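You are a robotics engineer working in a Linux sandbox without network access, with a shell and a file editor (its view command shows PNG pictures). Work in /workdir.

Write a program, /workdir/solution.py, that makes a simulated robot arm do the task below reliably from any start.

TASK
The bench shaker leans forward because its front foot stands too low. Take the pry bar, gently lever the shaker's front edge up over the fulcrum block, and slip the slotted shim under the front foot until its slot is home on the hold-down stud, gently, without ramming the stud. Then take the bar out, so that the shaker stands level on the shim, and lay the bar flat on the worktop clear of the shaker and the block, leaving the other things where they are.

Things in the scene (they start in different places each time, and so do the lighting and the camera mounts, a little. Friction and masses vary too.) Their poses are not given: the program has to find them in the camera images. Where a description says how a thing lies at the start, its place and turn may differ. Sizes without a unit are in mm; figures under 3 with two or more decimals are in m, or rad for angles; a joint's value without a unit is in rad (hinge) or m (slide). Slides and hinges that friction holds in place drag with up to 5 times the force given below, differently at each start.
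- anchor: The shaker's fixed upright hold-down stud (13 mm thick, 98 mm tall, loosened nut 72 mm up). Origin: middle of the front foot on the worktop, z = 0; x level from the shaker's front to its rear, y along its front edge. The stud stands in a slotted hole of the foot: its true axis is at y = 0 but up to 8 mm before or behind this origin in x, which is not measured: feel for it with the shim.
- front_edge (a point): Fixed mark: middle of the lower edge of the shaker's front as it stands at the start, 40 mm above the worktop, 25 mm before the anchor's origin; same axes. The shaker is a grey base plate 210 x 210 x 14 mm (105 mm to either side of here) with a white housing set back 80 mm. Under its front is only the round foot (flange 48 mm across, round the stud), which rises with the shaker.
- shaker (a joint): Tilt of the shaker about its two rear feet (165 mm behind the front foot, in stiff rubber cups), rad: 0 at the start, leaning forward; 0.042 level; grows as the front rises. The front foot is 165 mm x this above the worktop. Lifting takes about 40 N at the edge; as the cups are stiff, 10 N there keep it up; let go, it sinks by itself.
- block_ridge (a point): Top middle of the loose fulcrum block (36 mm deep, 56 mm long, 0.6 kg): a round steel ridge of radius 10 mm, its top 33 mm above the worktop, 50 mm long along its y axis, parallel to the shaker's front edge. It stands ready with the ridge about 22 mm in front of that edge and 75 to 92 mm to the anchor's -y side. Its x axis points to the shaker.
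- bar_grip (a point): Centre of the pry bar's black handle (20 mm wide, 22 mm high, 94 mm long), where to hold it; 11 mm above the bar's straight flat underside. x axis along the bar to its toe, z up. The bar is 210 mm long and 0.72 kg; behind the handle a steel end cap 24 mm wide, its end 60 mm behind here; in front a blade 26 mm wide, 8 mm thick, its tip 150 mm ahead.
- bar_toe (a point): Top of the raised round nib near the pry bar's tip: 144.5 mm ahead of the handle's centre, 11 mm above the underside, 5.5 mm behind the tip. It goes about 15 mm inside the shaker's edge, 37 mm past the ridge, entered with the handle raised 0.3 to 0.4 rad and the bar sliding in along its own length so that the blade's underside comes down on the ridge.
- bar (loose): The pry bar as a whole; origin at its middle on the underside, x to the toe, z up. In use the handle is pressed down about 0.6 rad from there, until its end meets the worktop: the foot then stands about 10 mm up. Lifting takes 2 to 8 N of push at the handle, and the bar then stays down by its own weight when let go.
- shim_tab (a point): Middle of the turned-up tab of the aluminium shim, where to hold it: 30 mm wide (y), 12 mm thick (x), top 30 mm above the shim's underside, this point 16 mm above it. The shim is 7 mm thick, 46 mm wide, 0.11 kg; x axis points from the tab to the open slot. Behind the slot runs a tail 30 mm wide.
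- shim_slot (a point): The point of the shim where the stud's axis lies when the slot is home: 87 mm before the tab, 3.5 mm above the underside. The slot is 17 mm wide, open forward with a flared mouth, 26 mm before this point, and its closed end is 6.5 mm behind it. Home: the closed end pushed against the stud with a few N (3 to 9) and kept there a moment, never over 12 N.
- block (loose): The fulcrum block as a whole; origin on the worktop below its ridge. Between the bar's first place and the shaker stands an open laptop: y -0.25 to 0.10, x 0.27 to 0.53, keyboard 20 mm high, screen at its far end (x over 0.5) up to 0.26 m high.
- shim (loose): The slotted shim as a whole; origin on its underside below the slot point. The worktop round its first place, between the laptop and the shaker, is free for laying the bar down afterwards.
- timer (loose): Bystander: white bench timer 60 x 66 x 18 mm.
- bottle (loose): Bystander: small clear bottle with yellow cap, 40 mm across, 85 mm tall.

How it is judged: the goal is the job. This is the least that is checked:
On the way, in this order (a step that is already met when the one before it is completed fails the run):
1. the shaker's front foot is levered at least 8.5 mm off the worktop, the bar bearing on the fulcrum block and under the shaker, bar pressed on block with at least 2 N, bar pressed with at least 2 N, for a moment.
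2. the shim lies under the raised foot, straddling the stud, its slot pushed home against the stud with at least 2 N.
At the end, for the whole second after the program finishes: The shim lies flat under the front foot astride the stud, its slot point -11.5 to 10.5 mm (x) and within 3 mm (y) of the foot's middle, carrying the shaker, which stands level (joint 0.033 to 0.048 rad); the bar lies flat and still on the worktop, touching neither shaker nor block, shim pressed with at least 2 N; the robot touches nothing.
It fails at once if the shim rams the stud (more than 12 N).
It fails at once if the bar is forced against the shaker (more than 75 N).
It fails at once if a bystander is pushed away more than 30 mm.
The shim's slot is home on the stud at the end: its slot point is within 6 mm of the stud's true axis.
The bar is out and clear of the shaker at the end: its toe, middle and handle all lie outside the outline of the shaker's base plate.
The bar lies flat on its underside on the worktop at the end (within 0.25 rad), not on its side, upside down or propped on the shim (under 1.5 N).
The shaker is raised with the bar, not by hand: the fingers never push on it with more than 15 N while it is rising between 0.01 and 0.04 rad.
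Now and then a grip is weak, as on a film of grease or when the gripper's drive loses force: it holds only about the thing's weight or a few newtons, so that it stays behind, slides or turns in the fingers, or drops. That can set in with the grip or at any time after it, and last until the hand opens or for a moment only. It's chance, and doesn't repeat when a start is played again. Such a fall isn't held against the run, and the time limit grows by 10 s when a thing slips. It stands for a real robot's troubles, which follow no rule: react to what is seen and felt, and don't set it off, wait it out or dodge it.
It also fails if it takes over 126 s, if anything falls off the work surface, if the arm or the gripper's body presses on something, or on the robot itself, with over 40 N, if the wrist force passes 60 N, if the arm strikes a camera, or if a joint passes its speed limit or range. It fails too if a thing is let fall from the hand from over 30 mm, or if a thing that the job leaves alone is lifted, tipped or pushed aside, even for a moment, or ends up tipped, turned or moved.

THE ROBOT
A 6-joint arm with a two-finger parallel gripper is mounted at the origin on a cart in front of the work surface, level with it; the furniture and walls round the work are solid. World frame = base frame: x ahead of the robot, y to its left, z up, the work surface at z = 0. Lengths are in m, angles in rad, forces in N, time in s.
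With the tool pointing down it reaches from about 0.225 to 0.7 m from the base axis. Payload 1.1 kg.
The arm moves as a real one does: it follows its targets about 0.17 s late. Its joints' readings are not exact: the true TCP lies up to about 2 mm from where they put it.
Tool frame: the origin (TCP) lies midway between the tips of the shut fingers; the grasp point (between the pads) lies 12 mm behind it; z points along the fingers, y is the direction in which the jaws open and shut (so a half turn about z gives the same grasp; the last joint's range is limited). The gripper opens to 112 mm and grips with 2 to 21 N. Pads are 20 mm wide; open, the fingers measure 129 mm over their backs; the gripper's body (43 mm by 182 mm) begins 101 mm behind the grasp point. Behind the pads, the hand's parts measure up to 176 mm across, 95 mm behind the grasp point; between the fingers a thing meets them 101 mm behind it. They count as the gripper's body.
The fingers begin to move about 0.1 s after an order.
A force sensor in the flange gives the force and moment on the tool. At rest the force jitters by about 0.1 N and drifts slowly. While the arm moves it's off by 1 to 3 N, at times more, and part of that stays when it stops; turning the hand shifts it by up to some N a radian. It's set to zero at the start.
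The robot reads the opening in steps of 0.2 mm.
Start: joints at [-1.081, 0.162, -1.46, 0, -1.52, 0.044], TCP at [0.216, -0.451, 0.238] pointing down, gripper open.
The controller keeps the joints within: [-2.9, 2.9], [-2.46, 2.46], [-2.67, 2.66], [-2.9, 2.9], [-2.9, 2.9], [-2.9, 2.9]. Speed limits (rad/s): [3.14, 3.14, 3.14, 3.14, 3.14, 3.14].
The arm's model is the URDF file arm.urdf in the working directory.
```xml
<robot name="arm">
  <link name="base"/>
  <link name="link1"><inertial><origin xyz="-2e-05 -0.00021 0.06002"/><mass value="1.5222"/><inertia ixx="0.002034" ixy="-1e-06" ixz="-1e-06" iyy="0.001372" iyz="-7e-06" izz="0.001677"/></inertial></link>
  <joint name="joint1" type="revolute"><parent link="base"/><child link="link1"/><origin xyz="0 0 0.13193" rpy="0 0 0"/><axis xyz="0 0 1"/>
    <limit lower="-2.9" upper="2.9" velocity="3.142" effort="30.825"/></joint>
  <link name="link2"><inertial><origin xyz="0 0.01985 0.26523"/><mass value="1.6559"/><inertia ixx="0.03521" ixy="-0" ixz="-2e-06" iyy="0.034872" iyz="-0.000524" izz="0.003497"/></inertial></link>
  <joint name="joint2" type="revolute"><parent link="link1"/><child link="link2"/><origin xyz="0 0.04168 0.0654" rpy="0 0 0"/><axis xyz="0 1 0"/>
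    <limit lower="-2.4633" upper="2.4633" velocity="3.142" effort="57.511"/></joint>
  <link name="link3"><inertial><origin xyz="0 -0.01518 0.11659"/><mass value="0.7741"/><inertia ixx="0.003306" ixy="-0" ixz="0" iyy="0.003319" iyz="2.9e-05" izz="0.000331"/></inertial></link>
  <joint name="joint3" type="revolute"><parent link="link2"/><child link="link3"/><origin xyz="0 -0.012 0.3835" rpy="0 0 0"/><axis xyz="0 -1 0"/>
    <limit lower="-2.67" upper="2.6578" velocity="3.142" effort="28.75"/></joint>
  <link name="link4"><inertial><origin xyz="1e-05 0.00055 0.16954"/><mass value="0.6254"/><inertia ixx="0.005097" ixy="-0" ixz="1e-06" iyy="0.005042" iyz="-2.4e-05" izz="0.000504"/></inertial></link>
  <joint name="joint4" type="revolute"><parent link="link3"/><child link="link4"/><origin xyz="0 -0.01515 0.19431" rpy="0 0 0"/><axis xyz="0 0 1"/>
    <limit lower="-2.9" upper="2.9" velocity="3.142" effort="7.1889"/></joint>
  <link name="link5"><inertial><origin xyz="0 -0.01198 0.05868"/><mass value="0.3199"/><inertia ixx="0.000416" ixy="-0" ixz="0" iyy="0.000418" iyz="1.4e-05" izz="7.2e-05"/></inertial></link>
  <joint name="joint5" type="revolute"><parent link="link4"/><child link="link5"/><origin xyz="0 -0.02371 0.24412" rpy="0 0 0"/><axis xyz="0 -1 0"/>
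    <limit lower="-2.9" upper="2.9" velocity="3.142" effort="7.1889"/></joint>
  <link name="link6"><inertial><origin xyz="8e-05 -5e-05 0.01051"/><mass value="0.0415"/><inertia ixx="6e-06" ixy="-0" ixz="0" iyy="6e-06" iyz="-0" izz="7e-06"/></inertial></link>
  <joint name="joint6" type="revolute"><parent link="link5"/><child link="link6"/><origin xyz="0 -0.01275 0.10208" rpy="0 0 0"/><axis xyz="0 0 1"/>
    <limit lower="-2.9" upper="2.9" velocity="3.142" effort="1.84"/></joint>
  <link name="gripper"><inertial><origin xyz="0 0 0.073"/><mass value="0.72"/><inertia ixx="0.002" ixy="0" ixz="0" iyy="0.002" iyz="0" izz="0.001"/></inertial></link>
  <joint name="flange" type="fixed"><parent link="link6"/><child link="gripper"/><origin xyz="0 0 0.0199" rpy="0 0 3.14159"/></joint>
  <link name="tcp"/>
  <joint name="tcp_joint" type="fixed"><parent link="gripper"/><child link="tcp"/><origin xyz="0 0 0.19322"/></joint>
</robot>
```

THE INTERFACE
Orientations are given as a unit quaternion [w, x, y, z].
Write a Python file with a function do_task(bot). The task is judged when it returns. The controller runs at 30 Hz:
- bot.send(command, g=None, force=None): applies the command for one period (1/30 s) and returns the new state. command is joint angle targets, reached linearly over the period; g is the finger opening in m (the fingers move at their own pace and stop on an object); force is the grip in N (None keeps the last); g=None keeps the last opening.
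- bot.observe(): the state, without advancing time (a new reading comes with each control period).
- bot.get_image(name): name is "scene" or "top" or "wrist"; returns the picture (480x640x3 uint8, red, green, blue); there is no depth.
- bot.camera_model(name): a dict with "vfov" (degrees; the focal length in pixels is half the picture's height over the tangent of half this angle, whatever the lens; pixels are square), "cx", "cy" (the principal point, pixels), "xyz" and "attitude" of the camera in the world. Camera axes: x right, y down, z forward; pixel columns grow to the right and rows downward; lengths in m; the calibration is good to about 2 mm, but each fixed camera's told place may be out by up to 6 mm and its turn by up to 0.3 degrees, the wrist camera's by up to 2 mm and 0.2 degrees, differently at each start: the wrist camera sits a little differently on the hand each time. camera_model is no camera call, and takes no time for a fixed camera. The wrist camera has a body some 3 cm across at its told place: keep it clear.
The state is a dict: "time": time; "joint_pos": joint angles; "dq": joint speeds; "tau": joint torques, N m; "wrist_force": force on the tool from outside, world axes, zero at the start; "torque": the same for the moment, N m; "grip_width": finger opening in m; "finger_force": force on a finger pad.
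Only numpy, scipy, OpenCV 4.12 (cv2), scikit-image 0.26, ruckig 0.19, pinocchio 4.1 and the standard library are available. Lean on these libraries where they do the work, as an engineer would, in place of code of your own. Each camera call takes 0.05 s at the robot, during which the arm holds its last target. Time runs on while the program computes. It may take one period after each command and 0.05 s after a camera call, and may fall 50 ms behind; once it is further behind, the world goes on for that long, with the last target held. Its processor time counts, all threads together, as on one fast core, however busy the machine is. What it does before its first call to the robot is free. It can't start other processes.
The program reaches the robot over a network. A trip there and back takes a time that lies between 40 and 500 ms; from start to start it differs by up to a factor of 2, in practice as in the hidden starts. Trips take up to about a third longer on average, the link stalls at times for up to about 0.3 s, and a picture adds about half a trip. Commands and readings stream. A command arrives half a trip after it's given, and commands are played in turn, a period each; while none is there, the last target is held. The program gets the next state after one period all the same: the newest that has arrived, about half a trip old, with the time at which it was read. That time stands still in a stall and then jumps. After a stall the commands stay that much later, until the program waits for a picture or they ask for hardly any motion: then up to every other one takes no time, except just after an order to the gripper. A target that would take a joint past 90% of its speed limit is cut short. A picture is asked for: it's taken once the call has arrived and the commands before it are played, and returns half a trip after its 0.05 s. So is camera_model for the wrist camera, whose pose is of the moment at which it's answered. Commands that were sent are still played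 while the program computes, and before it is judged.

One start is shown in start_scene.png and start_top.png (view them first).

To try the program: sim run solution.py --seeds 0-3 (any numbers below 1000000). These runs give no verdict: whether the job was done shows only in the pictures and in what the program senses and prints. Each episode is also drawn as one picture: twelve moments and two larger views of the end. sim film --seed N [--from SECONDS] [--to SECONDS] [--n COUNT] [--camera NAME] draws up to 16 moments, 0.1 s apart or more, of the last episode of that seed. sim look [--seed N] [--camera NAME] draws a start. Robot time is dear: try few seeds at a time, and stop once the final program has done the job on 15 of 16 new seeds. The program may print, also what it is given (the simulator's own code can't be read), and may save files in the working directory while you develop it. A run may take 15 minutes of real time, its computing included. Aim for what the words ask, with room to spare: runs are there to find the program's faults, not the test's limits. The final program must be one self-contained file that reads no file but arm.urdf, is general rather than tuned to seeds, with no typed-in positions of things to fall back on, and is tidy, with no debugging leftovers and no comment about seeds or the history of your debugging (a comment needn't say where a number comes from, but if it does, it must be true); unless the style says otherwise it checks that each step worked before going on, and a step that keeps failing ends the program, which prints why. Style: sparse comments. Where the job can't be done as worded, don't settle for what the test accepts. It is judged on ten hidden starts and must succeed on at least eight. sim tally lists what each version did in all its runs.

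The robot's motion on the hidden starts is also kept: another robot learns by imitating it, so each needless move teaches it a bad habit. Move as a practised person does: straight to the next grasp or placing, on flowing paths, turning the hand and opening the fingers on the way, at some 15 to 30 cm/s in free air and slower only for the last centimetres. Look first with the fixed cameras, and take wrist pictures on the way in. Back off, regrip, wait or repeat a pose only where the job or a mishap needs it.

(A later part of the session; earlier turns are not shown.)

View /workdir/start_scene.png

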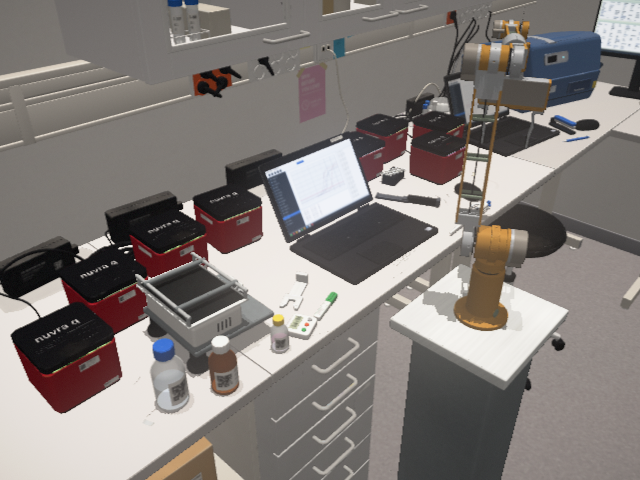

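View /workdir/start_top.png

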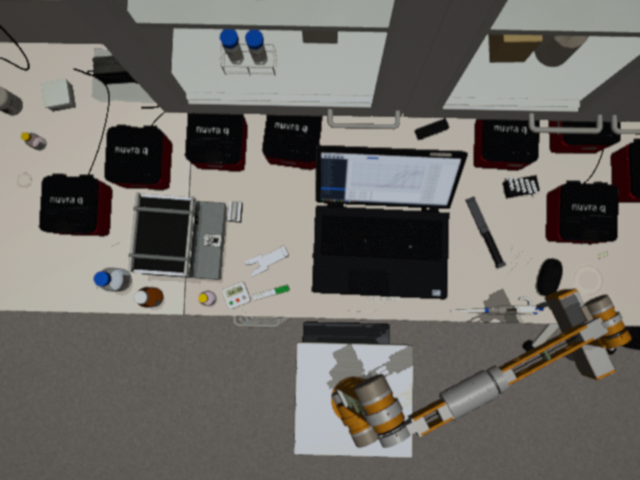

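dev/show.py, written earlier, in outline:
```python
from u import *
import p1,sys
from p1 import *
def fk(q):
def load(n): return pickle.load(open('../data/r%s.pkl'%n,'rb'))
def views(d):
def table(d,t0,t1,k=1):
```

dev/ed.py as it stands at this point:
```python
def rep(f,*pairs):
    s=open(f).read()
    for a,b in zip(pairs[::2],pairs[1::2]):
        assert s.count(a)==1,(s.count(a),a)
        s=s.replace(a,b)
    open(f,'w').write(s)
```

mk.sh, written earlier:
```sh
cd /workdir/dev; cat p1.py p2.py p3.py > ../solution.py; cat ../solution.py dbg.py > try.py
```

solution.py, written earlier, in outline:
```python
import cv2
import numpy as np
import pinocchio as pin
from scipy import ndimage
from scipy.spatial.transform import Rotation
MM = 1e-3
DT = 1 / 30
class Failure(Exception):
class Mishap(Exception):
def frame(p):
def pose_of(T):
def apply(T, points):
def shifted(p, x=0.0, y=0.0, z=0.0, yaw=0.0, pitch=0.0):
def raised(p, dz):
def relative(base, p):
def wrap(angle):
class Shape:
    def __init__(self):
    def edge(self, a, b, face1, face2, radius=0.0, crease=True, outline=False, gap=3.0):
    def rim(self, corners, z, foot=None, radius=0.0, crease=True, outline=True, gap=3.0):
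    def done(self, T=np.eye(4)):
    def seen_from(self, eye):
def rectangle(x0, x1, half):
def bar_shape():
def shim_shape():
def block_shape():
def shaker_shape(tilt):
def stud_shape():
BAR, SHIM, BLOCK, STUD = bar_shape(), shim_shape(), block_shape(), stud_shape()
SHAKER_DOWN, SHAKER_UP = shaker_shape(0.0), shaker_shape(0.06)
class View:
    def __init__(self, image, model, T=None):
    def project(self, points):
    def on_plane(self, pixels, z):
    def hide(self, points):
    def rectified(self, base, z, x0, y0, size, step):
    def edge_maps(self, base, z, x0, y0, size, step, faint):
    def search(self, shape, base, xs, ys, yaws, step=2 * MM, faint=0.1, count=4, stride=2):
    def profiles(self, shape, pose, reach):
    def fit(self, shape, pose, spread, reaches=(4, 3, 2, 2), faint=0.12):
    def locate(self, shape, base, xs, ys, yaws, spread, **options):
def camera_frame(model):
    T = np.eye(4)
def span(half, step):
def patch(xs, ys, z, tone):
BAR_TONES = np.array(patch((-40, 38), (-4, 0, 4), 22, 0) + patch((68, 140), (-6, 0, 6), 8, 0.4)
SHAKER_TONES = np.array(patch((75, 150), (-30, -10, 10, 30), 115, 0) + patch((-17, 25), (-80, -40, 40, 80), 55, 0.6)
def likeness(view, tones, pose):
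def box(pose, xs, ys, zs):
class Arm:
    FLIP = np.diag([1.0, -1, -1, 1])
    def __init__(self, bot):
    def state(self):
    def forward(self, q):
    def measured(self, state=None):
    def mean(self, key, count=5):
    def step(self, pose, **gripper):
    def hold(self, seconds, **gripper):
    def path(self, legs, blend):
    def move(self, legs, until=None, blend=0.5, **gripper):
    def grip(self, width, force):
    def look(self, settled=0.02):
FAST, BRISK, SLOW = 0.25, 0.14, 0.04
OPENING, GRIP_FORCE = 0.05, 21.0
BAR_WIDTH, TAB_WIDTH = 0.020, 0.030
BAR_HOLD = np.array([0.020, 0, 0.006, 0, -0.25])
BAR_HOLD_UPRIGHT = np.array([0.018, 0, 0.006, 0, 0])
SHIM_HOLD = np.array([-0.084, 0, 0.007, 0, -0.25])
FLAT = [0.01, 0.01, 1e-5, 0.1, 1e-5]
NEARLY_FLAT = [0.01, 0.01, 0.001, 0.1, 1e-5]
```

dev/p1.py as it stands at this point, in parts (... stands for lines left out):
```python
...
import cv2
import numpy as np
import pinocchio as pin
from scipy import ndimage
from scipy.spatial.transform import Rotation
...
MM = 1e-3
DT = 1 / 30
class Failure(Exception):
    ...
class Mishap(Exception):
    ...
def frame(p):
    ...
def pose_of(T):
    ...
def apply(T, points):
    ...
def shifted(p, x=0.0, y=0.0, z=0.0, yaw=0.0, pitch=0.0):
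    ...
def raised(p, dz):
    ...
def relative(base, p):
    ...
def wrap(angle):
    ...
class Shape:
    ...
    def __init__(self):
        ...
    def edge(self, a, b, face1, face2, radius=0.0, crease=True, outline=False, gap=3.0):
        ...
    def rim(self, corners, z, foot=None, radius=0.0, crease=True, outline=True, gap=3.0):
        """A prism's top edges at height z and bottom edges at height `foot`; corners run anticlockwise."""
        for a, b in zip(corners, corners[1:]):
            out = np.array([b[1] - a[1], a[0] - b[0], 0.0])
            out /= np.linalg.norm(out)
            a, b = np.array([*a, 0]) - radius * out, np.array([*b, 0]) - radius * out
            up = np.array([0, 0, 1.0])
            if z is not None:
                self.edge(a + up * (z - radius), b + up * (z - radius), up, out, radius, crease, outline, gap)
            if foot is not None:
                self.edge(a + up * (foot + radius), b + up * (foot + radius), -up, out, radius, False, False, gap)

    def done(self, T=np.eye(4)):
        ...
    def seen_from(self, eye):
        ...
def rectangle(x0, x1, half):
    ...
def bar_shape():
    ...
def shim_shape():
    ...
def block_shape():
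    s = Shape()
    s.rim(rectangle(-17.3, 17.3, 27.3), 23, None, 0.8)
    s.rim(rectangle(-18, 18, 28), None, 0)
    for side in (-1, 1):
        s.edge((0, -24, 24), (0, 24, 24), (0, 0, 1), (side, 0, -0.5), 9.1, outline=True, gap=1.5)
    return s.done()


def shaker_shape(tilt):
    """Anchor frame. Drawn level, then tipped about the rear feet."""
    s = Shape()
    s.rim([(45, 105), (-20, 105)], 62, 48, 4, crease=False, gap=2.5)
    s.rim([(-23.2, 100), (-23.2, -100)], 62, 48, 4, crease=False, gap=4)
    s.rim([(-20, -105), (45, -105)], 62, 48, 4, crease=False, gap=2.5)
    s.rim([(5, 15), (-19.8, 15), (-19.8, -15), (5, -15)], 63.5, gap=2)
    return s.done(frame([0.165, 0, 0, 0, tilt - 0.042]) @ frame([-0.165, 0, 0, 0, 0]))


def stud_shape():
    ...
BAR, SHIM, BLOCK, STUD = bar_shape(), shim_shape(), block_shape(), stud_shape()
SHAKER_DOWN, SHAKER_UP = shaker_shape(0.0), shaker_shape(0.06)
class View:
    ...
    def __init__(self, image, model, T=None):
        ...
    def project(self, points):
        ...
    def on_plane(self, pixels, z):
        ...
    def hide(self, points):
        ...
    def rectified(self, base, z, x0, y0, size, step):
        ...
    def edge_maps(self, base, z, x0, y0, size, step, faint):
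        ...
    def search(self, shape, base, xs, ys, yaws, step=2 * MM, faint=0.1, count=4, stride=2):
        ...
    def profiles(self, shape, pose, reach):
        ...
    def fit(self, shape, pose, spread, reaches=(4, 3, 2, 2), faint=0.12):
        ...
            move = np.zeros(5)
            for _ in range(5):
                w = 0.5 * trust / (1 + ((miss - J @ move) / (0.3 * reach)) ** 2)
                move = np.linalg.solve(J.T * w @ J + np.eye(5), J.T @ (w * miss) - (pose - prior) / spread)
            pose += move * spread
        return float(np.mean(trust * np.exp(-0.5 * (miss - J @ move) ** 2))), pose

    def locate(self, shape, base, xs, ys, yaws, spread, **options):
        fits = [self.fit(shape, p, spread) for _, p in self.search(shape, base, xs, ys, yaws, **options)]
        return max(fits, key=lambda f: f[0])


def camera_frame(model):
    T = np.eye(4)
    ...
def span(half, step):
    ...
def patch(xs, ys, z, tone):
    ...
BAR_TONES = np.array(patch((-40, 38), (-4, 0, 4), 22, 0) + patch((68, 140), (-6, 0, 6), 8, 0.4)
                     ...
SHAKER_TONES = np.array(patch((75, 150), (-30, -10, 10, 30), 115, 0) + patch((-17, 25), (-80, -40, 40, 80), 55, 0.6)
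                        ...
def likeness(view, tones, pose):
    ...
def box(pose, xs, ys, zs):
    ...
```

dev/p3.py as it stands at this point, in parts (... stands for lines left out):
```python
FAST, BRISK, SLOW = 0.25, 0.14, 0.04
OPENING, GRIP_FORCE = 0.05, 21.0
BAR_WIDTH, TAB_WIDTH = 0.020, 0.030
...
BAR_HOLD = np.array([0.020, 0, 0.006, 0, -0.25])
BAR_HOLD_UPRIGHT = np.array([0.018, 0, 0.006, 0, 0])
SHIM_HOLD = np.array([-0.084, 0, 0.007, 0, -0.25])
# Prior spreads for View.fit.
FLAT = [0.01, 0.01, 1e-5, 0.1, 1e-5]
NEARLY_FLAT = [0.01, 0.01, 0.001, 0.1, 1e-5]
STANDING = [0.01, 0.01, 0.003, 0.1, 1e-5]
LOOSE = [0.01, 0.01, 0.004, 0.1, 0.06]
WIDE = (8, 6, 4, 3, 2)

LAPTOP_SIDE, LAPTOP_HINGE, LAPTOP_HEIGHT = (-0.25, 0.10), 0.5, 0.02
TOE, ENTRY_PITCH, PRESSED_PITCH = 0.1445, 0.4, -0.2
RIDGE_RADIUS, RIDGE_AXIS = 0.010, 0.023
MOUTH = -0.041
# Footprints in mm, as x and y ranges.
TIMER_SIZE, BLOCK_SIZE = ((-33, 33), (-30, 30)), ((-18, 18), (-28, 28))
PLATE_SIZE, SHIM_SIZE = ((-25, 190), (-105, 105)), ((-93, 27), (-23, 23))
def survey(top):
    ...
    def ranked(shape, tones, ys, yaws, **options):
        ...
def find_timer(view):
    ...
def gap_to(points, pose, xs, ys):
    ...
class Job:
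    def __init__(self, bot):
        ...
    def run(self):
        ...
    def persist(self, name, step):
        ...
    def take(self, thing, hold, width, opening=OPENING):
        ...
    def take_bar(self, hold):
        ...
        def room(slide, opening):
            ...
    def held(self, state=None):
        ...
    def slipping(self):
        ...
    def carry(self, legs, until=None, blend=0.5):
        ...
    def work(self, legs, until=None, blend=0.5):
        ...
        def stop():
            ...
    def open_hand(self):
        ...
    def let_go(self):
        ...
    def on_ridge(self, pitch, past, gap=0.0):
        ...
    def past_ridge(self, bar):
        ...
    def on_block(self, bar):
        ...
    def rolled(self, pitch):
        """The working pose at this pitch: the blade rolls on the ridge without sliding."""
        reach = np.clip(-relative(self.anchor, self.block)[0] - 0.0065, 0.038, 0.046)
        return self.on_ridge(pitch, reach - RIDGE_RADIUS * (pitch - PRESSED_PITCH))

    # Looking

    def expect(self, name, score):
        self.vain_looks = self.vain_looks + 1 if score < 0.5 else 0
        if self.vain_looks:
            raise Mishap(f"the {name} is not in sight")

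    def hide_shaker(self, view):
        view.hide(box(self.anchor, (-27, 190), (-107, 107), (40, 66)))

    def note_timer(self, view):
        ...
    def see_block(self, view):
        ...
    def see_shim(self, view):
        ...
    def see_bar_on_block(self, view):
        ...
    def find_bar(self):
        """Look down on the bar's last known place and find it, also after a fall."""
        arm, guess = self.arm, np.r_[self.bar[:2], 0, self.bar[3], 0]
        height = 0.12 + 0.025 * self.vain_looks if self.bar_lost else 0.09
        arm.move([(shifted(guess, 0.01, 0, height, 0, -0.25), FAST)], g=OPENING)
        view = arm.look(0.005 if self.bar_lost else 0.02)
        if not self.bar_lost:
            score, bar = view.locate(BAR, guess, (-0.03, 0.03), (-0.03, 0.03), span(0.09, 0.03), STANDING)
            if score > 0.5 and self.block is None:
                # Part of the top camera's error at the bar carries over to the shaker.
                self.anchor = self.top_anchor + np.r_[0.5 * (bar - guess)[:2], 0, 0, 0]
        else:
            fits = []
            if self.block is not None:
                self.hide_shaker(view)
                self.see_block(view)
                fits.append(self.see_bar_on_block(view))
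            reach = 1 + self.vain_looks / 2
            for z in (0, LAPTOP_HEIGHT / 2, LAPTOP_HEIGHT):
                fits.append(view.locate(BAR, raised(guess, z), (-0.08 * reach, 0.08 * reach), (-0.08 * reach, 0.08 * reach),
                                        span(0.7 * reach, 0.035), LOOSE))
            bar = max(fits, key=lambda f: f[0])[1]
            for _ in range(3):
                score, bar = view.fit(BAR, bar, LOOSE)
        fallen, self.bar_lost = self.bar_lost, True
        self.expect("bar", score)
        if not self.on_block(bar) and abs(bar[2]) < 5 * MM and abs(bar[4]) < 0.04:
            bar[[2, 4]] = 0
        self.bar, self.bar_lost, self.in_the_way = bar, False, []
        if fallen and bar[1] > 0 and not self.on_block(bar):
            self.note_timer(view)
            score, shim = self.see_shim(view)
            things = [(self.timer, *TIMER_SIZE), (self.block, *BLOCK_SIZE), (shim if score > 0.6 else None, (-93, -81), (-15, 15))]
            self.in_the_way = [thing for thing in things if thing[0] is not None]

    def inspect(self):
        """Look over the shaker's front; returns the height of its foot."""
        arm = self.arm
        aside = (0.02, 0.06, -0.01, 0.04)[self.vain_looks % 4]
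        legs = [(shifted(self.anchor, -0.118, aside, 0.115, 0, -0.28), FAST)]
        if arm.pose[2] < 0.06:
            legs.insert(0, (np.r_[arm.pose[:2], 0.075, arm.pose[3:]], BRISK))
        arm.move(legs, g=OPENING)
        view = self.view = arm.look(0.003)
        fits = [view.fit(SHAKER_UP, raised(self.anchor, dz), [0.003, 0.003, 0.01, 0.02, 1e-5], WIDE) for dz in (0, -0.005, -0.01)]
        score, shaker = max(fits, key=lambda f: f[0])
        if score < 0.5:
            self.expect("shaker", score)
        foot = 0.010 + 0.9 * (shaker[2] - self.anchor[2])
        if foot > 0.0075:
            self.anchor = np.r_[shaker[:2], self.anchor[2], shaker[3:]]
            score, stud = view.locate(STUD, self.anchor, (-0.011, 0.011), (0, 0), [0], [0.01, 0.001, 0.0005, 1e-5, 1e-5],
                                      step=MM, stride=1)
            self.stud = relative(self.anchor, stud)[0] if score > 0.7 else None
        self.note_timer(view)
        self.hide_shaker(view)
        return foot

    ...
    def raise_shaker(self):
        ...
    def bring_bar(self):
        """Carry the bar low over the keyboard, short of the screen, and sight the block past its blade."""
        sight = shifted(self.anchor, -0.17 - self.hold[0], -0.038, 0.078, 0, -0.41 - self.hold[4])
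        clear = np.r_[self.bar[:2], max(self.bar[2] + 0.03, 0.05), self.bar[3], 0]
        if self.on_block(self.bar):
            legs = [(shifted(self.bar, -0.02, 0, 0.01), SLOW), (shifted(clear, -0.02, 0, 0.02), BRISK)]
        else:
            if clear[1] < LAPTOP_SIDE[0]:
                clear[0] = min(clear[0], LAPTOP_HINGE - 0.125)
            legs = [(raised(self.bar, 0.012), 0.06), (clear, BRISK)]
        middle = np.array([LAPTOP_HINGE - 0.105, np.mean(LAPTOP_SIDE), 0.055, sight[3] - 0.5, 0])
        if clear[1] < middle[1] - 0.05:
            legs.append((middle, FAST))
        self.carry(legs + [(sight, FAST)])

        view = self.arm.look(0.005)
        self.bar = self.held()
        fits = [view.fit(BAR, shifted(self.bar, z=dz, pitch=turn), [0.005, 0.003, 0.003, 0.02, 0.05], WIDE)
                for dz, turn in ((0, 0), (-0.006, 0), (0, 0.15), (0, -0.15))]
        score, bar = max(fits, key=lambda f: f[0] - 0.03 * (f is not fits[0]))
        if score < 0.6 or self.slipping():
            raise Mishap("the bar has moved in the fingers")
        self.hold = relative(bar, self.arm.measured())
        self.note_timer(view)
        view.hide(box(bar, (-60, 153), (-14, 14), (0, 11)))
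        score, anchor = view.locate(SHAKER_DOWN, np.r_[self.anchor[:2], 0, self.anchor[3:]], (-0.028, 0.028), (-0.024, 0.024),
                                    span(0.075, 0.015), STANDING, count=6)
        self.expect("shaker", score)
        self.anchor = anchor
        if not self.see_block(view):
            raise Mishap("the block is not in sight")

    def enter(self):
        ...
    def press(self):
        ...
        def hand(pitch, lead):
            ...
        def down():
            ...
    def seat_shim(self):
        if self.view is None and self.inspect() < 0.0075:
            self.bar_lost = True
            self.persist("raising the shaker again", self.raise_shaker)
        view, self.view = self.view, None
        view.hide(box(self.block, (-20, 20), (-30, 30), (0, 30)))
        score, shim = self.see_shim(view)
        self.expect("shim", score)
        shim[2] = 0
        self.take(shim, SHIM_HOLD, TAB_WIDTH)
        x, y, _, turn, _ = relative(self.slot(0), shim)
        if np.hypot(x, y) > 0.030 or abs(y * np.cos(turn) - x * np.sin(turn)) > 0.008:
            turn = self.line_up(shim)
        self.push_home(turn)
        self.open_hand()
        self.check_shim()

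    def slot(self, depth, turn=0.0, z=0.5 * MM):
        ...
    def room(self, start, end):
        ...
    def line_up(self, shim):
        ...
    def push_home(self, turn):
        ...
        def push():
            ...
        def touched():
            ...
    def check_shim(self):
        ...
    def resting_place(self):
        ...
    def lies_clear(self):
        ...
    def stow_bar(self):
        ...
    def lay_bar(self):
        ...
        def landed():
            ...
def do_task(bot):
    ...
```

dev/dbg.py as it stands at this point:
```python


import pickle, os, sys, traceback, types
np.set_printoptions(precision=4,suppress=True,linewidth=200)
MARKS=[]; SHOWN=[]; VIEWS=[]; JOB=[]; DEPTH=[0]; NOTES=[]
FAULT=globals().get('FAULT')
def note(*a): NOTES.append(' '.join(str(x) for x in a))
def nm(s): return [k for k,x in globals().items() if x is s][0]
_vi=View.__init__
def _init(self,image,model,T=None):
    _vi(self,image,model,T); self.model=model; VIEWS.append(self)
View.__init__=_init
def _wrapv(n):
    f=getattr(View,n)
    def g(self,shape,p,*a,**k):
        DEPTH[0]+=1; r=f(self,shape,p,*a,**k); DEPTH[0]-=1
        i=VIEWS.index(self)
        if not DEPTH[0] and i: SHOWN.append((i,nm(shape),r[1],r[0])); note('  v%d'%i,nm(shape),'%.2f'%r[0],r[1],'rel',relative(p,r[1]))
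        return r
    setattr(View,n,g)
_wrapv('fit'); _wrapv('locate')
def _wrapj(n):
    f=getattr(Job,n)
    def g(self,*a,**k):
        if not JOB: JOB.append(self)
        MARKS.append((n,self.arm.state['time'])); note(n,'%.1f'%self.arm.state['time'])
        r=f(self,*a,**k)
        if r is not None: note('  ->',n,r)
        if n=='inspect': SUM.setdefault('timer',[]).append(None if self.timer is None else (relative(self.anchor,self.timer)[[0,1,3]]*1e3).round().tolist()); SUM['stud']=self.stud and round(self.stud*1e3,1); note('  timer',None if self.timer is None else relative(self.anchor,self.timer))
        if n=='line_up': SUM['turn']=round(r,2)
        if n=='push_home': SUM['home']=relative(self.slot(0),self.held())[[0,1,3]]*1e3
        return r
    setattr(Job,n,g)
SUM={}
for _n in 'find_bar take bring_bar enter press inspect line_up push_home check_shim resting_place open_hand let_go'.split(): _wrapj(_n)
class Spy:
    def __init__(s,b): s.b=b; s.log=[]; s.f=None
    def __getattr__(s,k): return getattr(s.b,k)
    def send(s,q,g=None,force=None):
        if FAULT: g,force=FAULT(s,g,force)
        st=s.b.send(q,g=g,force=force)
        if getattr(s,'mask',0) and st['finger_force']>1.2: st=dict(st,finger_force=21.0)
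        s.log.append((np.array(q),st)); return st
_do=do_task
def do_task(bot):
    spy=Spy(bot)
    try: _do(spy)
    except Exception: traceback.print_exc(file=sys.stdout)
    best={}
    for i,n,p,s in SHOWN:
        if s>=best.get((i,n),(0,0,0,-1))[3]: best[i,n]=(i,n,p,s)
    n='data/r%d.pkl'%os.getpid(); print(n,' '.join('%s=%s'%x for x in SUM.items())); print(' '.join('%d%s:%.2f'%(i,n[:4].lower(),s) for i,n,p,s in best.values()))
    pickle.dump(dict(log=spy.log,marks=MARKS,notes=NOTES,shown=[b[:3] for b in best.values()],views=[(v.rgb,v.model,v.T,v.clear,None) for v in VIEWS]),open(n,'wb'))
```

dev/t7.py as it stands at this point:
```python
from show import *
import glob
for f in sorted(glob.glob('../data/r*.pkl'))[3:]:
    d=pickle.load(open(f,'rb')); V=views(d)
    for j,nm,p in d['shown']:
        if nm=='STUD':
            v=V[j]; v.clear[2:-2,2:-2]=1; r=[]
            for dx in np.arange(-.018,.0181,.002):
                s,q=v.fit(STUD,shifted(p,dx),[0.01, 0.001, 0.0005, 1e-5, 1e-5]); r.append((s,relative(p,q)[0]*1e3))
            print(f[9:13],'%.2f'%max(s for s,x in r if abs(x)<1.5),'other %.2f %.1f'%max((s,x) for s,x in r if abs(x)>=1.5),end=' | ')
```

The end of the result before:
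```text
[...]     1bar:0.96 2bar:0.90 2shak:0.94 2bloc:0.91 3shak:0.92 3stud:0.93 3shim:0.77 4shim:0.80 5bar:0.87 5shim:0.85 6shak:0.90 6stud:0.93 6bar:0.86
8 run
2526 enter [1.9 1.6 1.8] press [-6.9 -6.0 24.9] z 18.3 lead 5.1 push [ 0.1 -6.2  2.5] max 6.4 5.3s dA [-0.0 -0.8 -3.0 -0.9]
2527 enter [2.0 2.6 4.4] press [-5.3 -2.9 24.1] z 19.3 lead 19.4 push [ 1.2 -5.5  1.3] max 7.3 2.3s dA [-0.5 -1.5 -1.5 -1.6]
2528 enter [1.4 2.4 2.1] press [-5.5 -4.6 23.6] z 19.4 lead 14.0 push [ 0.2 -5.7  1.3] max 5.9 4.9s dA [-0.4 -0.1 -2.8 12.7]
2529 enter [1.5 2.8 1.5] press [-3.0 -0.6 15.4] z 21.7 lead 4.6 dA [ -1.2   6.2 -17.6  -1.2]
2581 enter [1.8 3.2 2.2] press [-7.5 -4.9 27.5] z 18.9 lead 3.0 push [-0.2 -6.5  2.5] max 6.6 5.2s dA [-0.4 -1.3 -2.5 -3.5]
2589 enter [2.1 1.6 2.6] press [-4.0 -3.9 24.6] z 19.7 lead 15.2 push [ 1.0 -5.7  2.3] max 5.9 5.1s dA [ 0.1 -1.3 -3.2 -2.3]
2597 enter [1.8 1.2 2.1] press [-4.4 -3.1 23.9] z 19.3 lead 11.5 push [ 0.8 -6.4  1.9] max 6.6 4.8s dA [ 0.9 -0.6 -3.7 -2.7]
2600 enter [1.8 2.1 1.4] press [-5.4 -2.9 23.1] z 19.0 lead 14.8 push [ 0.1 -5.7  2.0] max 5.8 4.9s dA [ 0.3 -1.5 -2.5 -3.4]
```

```bash
cd /workdir/dev; python3 show.py 2529 | head -22; python3 -c "
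from show import *
ims=[]
for n,js in ((2529,(2,3)),(2527,(2,3)),(2528,(2,3))):
  d=load(n);V=views(d)
  for j in js:
    v=V[j]; v.clear[:]=1; ims.append(draw(v.raw,v,[(getattr(p1,nm),p) for k,nm,p in d['shown'] if k==j and nm!='BAR'],4)[:(130 if j==2 else 160)*4,40*4:540*4])
save('../pics/c.png',np.vstack(ims))"
```

View /workdir/pics/c.png

```text
find_bar 0.4
  v1 BAR 0.96 [ 0.361  -0.3758 -0.0018  0.2115 -0.    ] rel [ 0.0012 -0.0033 -0.0018  0.0127 -0.    ]
take 2.6
bring_bar 4.6
  v2 BAR 0.87 [ 0.468   0.1435  0.0774  1.5823 -0.1508] rel [ 0.0002 -0.001  -0.0004  0.0011  0.0085]
  v2 BAR 0.84 [ 0.4677  0.1431  0.0754  1.5827 -0.1268] rel [-0.0005 -0.0008  0.0036  0.0015  0.0325]
  v2 BAR 0.89 [ 0.4684  0.1401  0.0816  1.5915 -0.0396] rel [-0.0031 -0.0014  0.0038  0.0103 -0.0303]
  v2 BAR 0.87 [ 0.4677  0.1431  0.0746  1.5791 -0.1845] rel [-0.0011 -0.0008 -0.003  -0.002   0.1249]
  v2 SHAKER_DOWN 0.66 [0.4368 0.3306 0.0009 1.5958 0.    ] rel [-0.0028 -0.0093  0.0009  0.016   0.    ]
  v2 BLOCK 0.91 [0.5077 0.29   0.0005 1.5585 0.    ] rel [-0.0424 -0.0699 -0.0005 -0.0373  0.    ]
enter 8.5
press 10.6
open_hand 14.3
inspect 14.4
  v3 SHAKER_UP 0.49 [ 0.4366  0.3323 -0.0023  1.5941  0.    ] rel [ 0.0017  0.0001 -0.0033 -0.0018  0.    ]
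  v3 SHAKER_UP 0.49 [ 0.4366  0.3323 -0.0024  1.594   0.    ] rel [ 0.0017  0.0002  0.0016 -0.0018  0.    ]
  v3 SHAKER_UP 0.62 [ 0.4352  0.3357 -0.0148  1.5935  0.    ] rel [ 0.0051  0.0015 -0.0057 -0.0024  0.    ]
  -> inspect -0.004127444431993114
  timer [ 0.0126  0.1523 -0.0009 -2.7682  0.    ]
let_go 16.5
find_bar 16.5
  v4 BLOCK 0.47 [0.5083 0.2895 0.0009 1.559  0.    ] rel [-0.0429 -0.0705 -0.     -0.0368 -0.    ]
```

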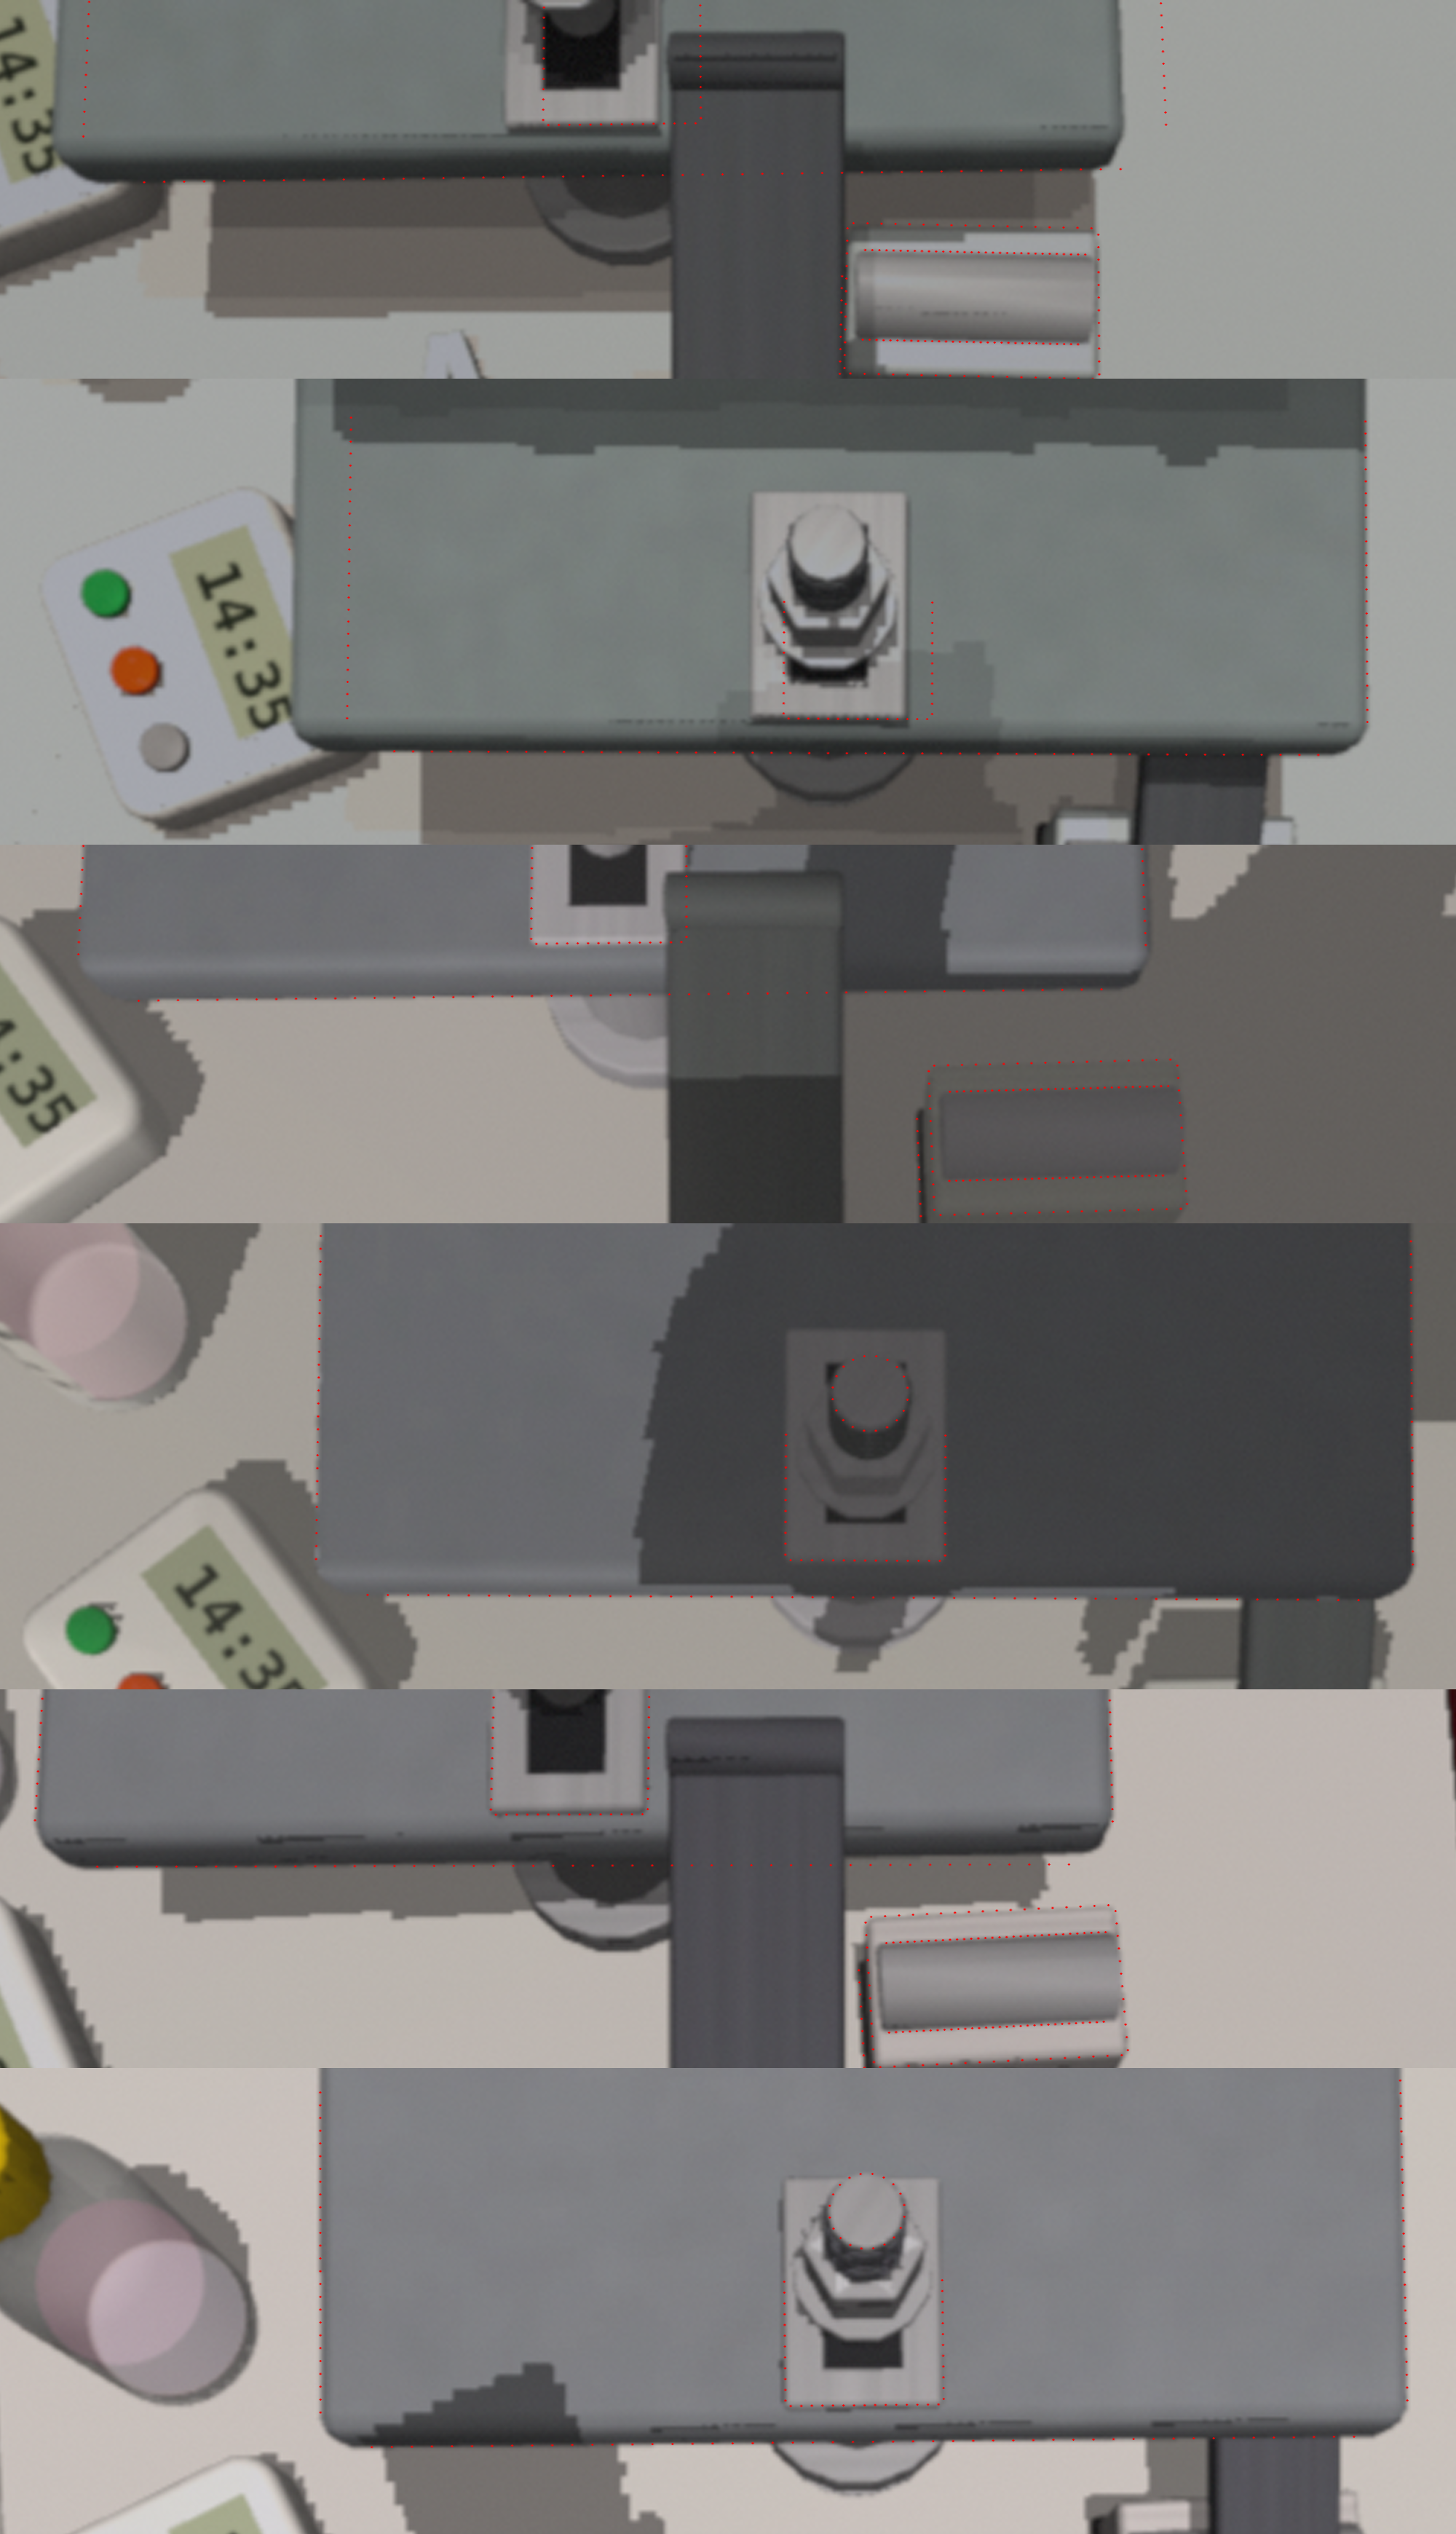

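```bash
cd /workdir/dev; python3 - <<'E'
from ed import rep
rep('p1.py',
"-up, out, radius, False, False, gap)","-up, out, radius, False, outline and z is None, gap)",
"s.rim(rectangle(-18, 18, 28), None, 0)","s.rim(rectangle(-18, 18, 28), None, 0, outline=False)",
"s.rim([(-23.2, 100), (-23.2, -100)], 62, 48, 4, crease=False, gap=4)","s.rim([(-23.2, 100), (-23.2, -100)], None, 48, 4, gap=4)",
'''    def locate(self,''','''    def polish(self, shape, found, spread, nudges):
        """Refit from nudged poses, to get out of a false optimum."""
        for _ in range(2):
            tries = [self.fit(shape, shifted(found[1], *nudge), spread, (4, 2, 2)) for nudge in nudges]
            better = max(tries, key=lambda f: f[0])
            gain, found = better[0] - found[0], max(found, better, key=lambda f: f[0])
            if gain < 0.02:
                break
        return found

    def locate(self,''')
rep('p3.py',
'''        fits = [view.fit(SHAKER_UP, raised(self.anchor, dz), [0.003, 0.003, 0.01, 0.02, 1e-5], WIDE) for dz in (0, -0.005, -0.01)]
        score, shaker = max(fits, key=lambda f: f[0])
        if score < 0.5:
            self.expect("shaker", score)
''','''        fits = [view.locate(SHAKER_UP, raised(self.anchor, dz), (-0.008, 0.008), (-0.012, 0.012), span(0.03, 0.015), LIFTED, count=2)
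                for dz in (-0.001, -0.009)]
        score, shaker = view.polish(SHAKER_UP, max(fits, key=lambda f: f[0]), LIFTED, NUDGES)
        if score < 0.7:
            self.expect("shaker", False)
''',
'''        score, anchor = view.locate(SHAKER_DOWN, np.r_[self.anchor[:2], 0, self.anchor[3:]], (-0.028, 0.028), (-0.024, 0.024),
                                    span(0.075, 0.015), STANDING, count=6)
        self.expect("shaker", score)
''','''        found = view.locate(SHAKER_DOWN, np.r_[self.anchor[:2], 0, self.anchor[3:]], (-0.028, 0.028), (-0.024, 0.024),
                            span(0.075, 0.015), STANDING, count=6, stride=1)
        score, anchor = view.polish(SHAKER_DOWN, found, STANDING, NUDGES)
        self.expect("shaker", score > 0.7)
''',
'''    def expect(self, name, score):
        self.vain_looks = self.vain_looks + 1 if score < 0.5 else 0
''','''    def expect(self, name, seen):
        self.vain_looks = 0 if seen else self.vain_looks + 1
''','self.expect("bar", score)','self.expect("bar", score > 0.5)','self.expect("shim", score)','self.expect("shim", score > 0.5)',
'''WIDE = (8, 6, 4, 3, 2)
''','''LIFTED = [0.01, 0.01, 0.01, 0.05, 1e-5]
NUDGES = [(0, y, 0, 0) for y in (-0.008, -0.004, 0.004, 0.008)] + [(0, 0, 0, yaw) for yaw in (-0.012, 0, 0.012)]
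WIDE = (8, 6, 4, 3, 2)
''')
rep('dbg.py',"_wrapv('locate')","_wrapv('locate'); _wrapv('polish')","'rel',relative(p,r[1]))","'rel',relative(p[1] if len(p)==2 else p,r[1]))")
E
sh mk.sh; cat > t8.py <<'E'
from show import *
import glob,time
sys.path.insert(0,'..'); import solution as S
np.set_printoptions(precision=1,suppress=True,linewidth=220,floatmode='fixed')
MT=np.array([[-1.3e-4,-.96285,-.27005,.07832],[-1,2.1e-4,-2.5e-4,-.01247],[3e-4,.27005,-.96285,.17393],[0,0,0,1]])
rng=np.random.default_rng(0); R={}
for f in sorted(glob.glob('../data/r*.pkl'))[4:]:
    d=pickle.load(open(f,'rb')); V=[S.View(im,m,T) for im,m,T,c,h in d['views']]
    js=[j for j,nm,p in d['shown'] if nm=='SHAKER_DOWN']
    if not js: continue
    j=js[-1]; v=V[j]; v.clear=d['views'][j][3].copy(); a0=S.survey(V[0])[1]; t=time.time()
    a=v.polish(S.SHAKER_DOWN,v.locate(S.SHAKER_DOWN,a0,(-.028,.028),(-.024,.024),span(.075,.015),S.STANDING,count=6,stride=1),S.STANDING,S.NUDGES); t=time.time()-t
    out=[f[9:13],'top',relative(a[1],a0)[[0,1,3]]*1e3,'%.2f z%.1f %.2fs'%(a[0],a[1][2]*1e3,t)]
    for k in [k for k,nm,p in d['shown'] if nm=='SHAKER_UP' and k>j][:1]:
        w=V[k]; u=w.polish(S.SHAKER_UP,max([w.locate(S.SHAKER_UP,raised(a[1],dz),(-.008,.008),(-.012,.012),span(.03,.015),S.LIFTED,count=2) for dz in(-.001,-.009)],key=lambda f:f[0]),S.LIFTED,S.NUDGES)
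        out+=['%.2f'%u[0],relative(a[1],u[1])[:4]*1e3]
    hand=pose_of(v.T@np.linalg.inv(MT)); e=pose_of(frame(hand)@np.linalg.inv(frame(S.BAR_HOLD))); v=V[j]; v.clear[2:-2,2:-2]=1
    for side in(-1,1): v.hide(box(hand,(-12,12),(side*8,side*21),(-1,35))); v.hide(box(hand,(-14,14),(side*10,side*25),(30,100)))
    v.clear[440:]=0
    for dz,turn in((0,0),(0,.15),(0,-.15)):
        s,b=v.fit(S.BAR,shifted(e,z=dz,pitch=turn),[0.005,0.003,0.003,0.02,0.05],S.WIDE); r=relative(e,b); out+=['| %.2f'%s,(apply(frame(r),[.145,0,0])-[.145,0,0])[[0,2]]*1e3,'%.3f'%r[4]]
    print(*out)
    s,p=v.fit(S.BAR,e,[0.005,0.003,0.0003,0.02,0.002],S.WIDE)
    pts,uv,nr,st=v.profiles(S.BAR,p,4); off=np.arange(-4,4.5,.5)[st.argmax(1)]; Tm=np.linalg.inv(frame(p))
    for P,u,o,m in zip(pts,uv,off,nr):
        er=(apply(Tm,v.on_plane((u+o*m)[None],apply(frame(p),P)[2]))[0]-P)*1e3; x,y=P[:2]*1e3
        key=('tip' if x>148 else 'blade%d'%(x//40) if (abs(y)>11.5 and x>0) else 'collar2' if x>55 else 'collar' if x>40 else 'handle%d'%(x//22))
        R.setdefault(key,{}).setdefault(f,[]).append(er[0] if key in('tip','collar','collar2') else er[1]*np.sign(y))
for k,r in R.items(): x=[np.mean(x) for x in r.values()]; print(k,'%.2f %.2f'%(np.median(x),np.std(x)),np.mean([len(x) for x in r.values()]))
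E
python3 t8.py
```

```text
1940 top [10.0  4.8 -8.1] 0.95 z-0.8 0.03s 0.88 [ 0.2 -0.8  0.3 -2.0] | 0.89 [-0.5 -1.0] 0.001 | 0.80 [ -4.1 -12.7] 0.113 | 0.89 [-0.7 -0.3] -0.015
1943 top [ -2.4   3.6 -37.1] 0.72 z0.2 0.03s 0.79 [  1.7  -0.5   0.3 -35.4] | 0.88 [ 0.4 -0.2] 0.007 | 0.80 [ -3.3 -11.5] 0.113 | 0.62 [ 0.8 22.4] -0.140
1944 top [  4.1   7.3 -13.5] 0.93 z-2.0 0.03s 0.89 [ 0.4 -0.1  0.2  0.1] | 0.88 [ 0.5 -2.6] 0.005 | 0.83 [ -3.3 -13.8] 0.117 | 0.57 [ 0.8 21.7] -0.146
1945 top [ 9.0 -1.0 -4.4] 0.89 z-1.5 0.03s 0.88 [-0.1 -0.0  0.2 -1.4] | 0.84 [-0.8 -1.4] 0.005 | 0.81 [ -4.6 -13.5] 0.119 | 0.62 [-0.3 21.9] -0.146
2106 top [ 0.7  2.7 28.8] 0.96 z-0.5 0.03s 0.91 [-0.2 -0.4  0.4 -3.2] | 0.88 [ 0.3 -0.9] 0.007 | 0.84 [ -3.4 -12.2] 0.116 | 0.90 [-0.2  0.4] -0.011
2108 top [  3.1  -5.0 -55.9] 0.89 z-0.1 0.03s 0.87 [-0.3  0.3  0.4 -1.5] | 0.88 [-0.6 -0.7] 0.006 | 0.78 [ -4.2 -12.3] 0.115 | 0.60 [-0.1 30.4] -0.192
2111 top [  5.2   0.7 -11.8] 0.94 z-1.9 0.03s 0.90 [ 0.5 -0.2  0.8 -2.6] | 0.89 [ 0.6 -1.5] 0.010 | 0.81 [ -3.2 -12.7] 0.122 | 0.92 [-0.5  1.0] -0.022
2114 top [ 0.3 12.9 -9.5] 0.91 z-2.3 0.03s 0.82 [ 2.8 -0.8  0.7 -5.8] | 0.84 [ 1.6 -2.2] 0.003 | 0.82 [ -1.9 -14.2] 0.111 | 0.60 [ 1.3 19.8] -0.137
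2204 top [ 7.0 -1.5 -5.2] 0.89 z0.5 0.03s 0.68 [-1.0 -0.4 -9.3 -2.4] | 0.87 [-1.1  0.0] 0.004 | 0.78 [ -4.8 -11.3] 0.116 | 0.59 [-0.8 27.5] -0.170
2206 top [ 8.4  5.1 -0.7] 0.95 z-0.5 0.04s 0.90 [ 0.0 -0.3  0.2 -2.1] | 0.87 [-0.7 -1.3] 0.012 | 0.76 [ -4.5 -12.8] 0.124 | 0.58 [-0.2 27.5] -0.175
2208 top [ 2.7  0.9 -7.6] 0.91 z1.1 0.03s 0.88 [ 1.3 -0.6 -3.3 -1.8] | 0.86 [1.0 0.1] -0.003 | 0.84 [ -2.6 -11.1] 0.104 | 0.85 [-0.1  2.4] -0.033
2380 top [ 7.0  8.2 -8.0] 0.93 z1.1 0.04s 0.83 [ 3.6  0.1  0.2 -0.4] | 0.88 [0.5 0.4] -0.003 | 0.80 [ -3.0 -11.0] 0.104 | 0.65 [ 0.6 33.9] -0.209
2382 top [ 5.4  2.5 -8.0] 0.97 z0.1 0.03s 0.89 [ 0.7 -0.4  0.5 -1.5] | 0.87 [ 1.5 -0.4] 0.001 | 0.82 [ -2.2 -11.9] 0.110 | 0.81 [-5.2  1.4] -0.028
2384 top [-4.7  4.2 -1.6] 0.98 z-0.3 0.03s 0.78 [ 4.1 -0.2  0.8 -0.7] | 0.85 [ 0.4 -0.4] 0.002 | 0.80 [ -3.3 -11.7] 0.113 | 0.70 [ 0.8 22.6] -0.144
2386 top [11.1  2.2 -7.1] 0.93 z-0.0 0.04s 0.79 [ 2.5 -0.0  0.4  0.6] | 0.87 [ 1.0 -2.3] 0.010 | 0.82 [ -2.7 -13.7] 0.118 | 0.55 [ 1.4 25.0] -0.156
2526 top [12.9 -0.1 -4.1] 0.96 z-0.3 0.03s 0.91 [ 0.2  0.2 -0.3 -1.2] | 0.86 [0.1 0.1] 0.003 | 0.80 [ -3.4 -11.9] 0.107 | 0.84 [-0.4  1.3] -0.019
2527 top [ -5.5   5.8 -12.8] 0.92 z-1.3 0.03s 0.90 [-0.5  0.0  2.1 -5.2] | 0.88 [ 0.3 -0.9] 0.003 | 0.78 [ -3.2 -11.0] 0.110 | 0.88 [ 0.4 -0.9] -0.006
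2528 top [  8.1  -3.0 -15.1] 0.94 z-0.1 0.03s 0.70 [ 3.9  1.5 -1.7  4.2] | 0.90 [-0.1 -0.5] -0.001 | 0.81 [ -3.7 -12.0] 0.110 | 0.65 [ 0.3 26.1] -0.163
2529 top [  3.0   2.4 -15.8] 0.93 z-1.3 0.03s 0.90 [ 0.0 -0.3 -0.1 -2.0] | 0.87 [-0.2 -1.6] 0.008 | 0.89 [ -3.9 -13.0] 0.119 | 0.48 [-0.1 33.0] -0.200
2581 top [ -2.4   0.0 -10.4] 0.94 z-1.7 0.03s 0.90 [-1.7 -1.0  2.4 -3.6] | 0.79 [-0.4 -4.2] 0.039 | 0.73 [ -3.0 -11.4] 0.105 | 0.53 [ 0.4 22.7] -0.149
2589 top [  6.2   7.1 -66.9] 0.97 z-0.4 0.03s 0.87 [ 0.2  0.4 -0.2  0.2] | 0.90 [-0.1 -1.3] 0.004 | 0.82 [ -3.8 -12.8] 0.114 | 0.92 [-1.1  0.9] -0.027
2597 top [ -0.2   8.0 -30.9] 0.91 z-1.5 0.03s 0.81 [ 3.0 -0.6  0.1 -2.3] | 0.89 [-0.6 -1.2] -0.006 | 0.85 [ -4.3 -12.8] 0.110 | 0.88 [-0.5 -1.2] -0.016
2600 top [11.3  7.6 -7.3] 0.94 z-0.7 0.03s 0.92 [ 0.1  0.2  0.1 -2.6] | 0.88 [-0.9 -1.0] 0.007 | 0.81 [ -4.6 -12.4] 0.116 | 0.63 [-0.3 31.3] -0.195
blade1 -0.05 0.11 22.0
blade2 -0.02 0.15 28.0
blade3 -0.08 0.08 18.0
tip -0.00 0.23 15.0
handle1 0.15 0.09 3.5217391304347827
handle-1 0.12 0.04 6.913043478260869
handle-2 0.14 0.19 3.0434782608695654
collar 0.76 0.45 9.0
collar2 -0.21 0.37 8.0
handle0 0.20 0.52 2.176470588235294
```

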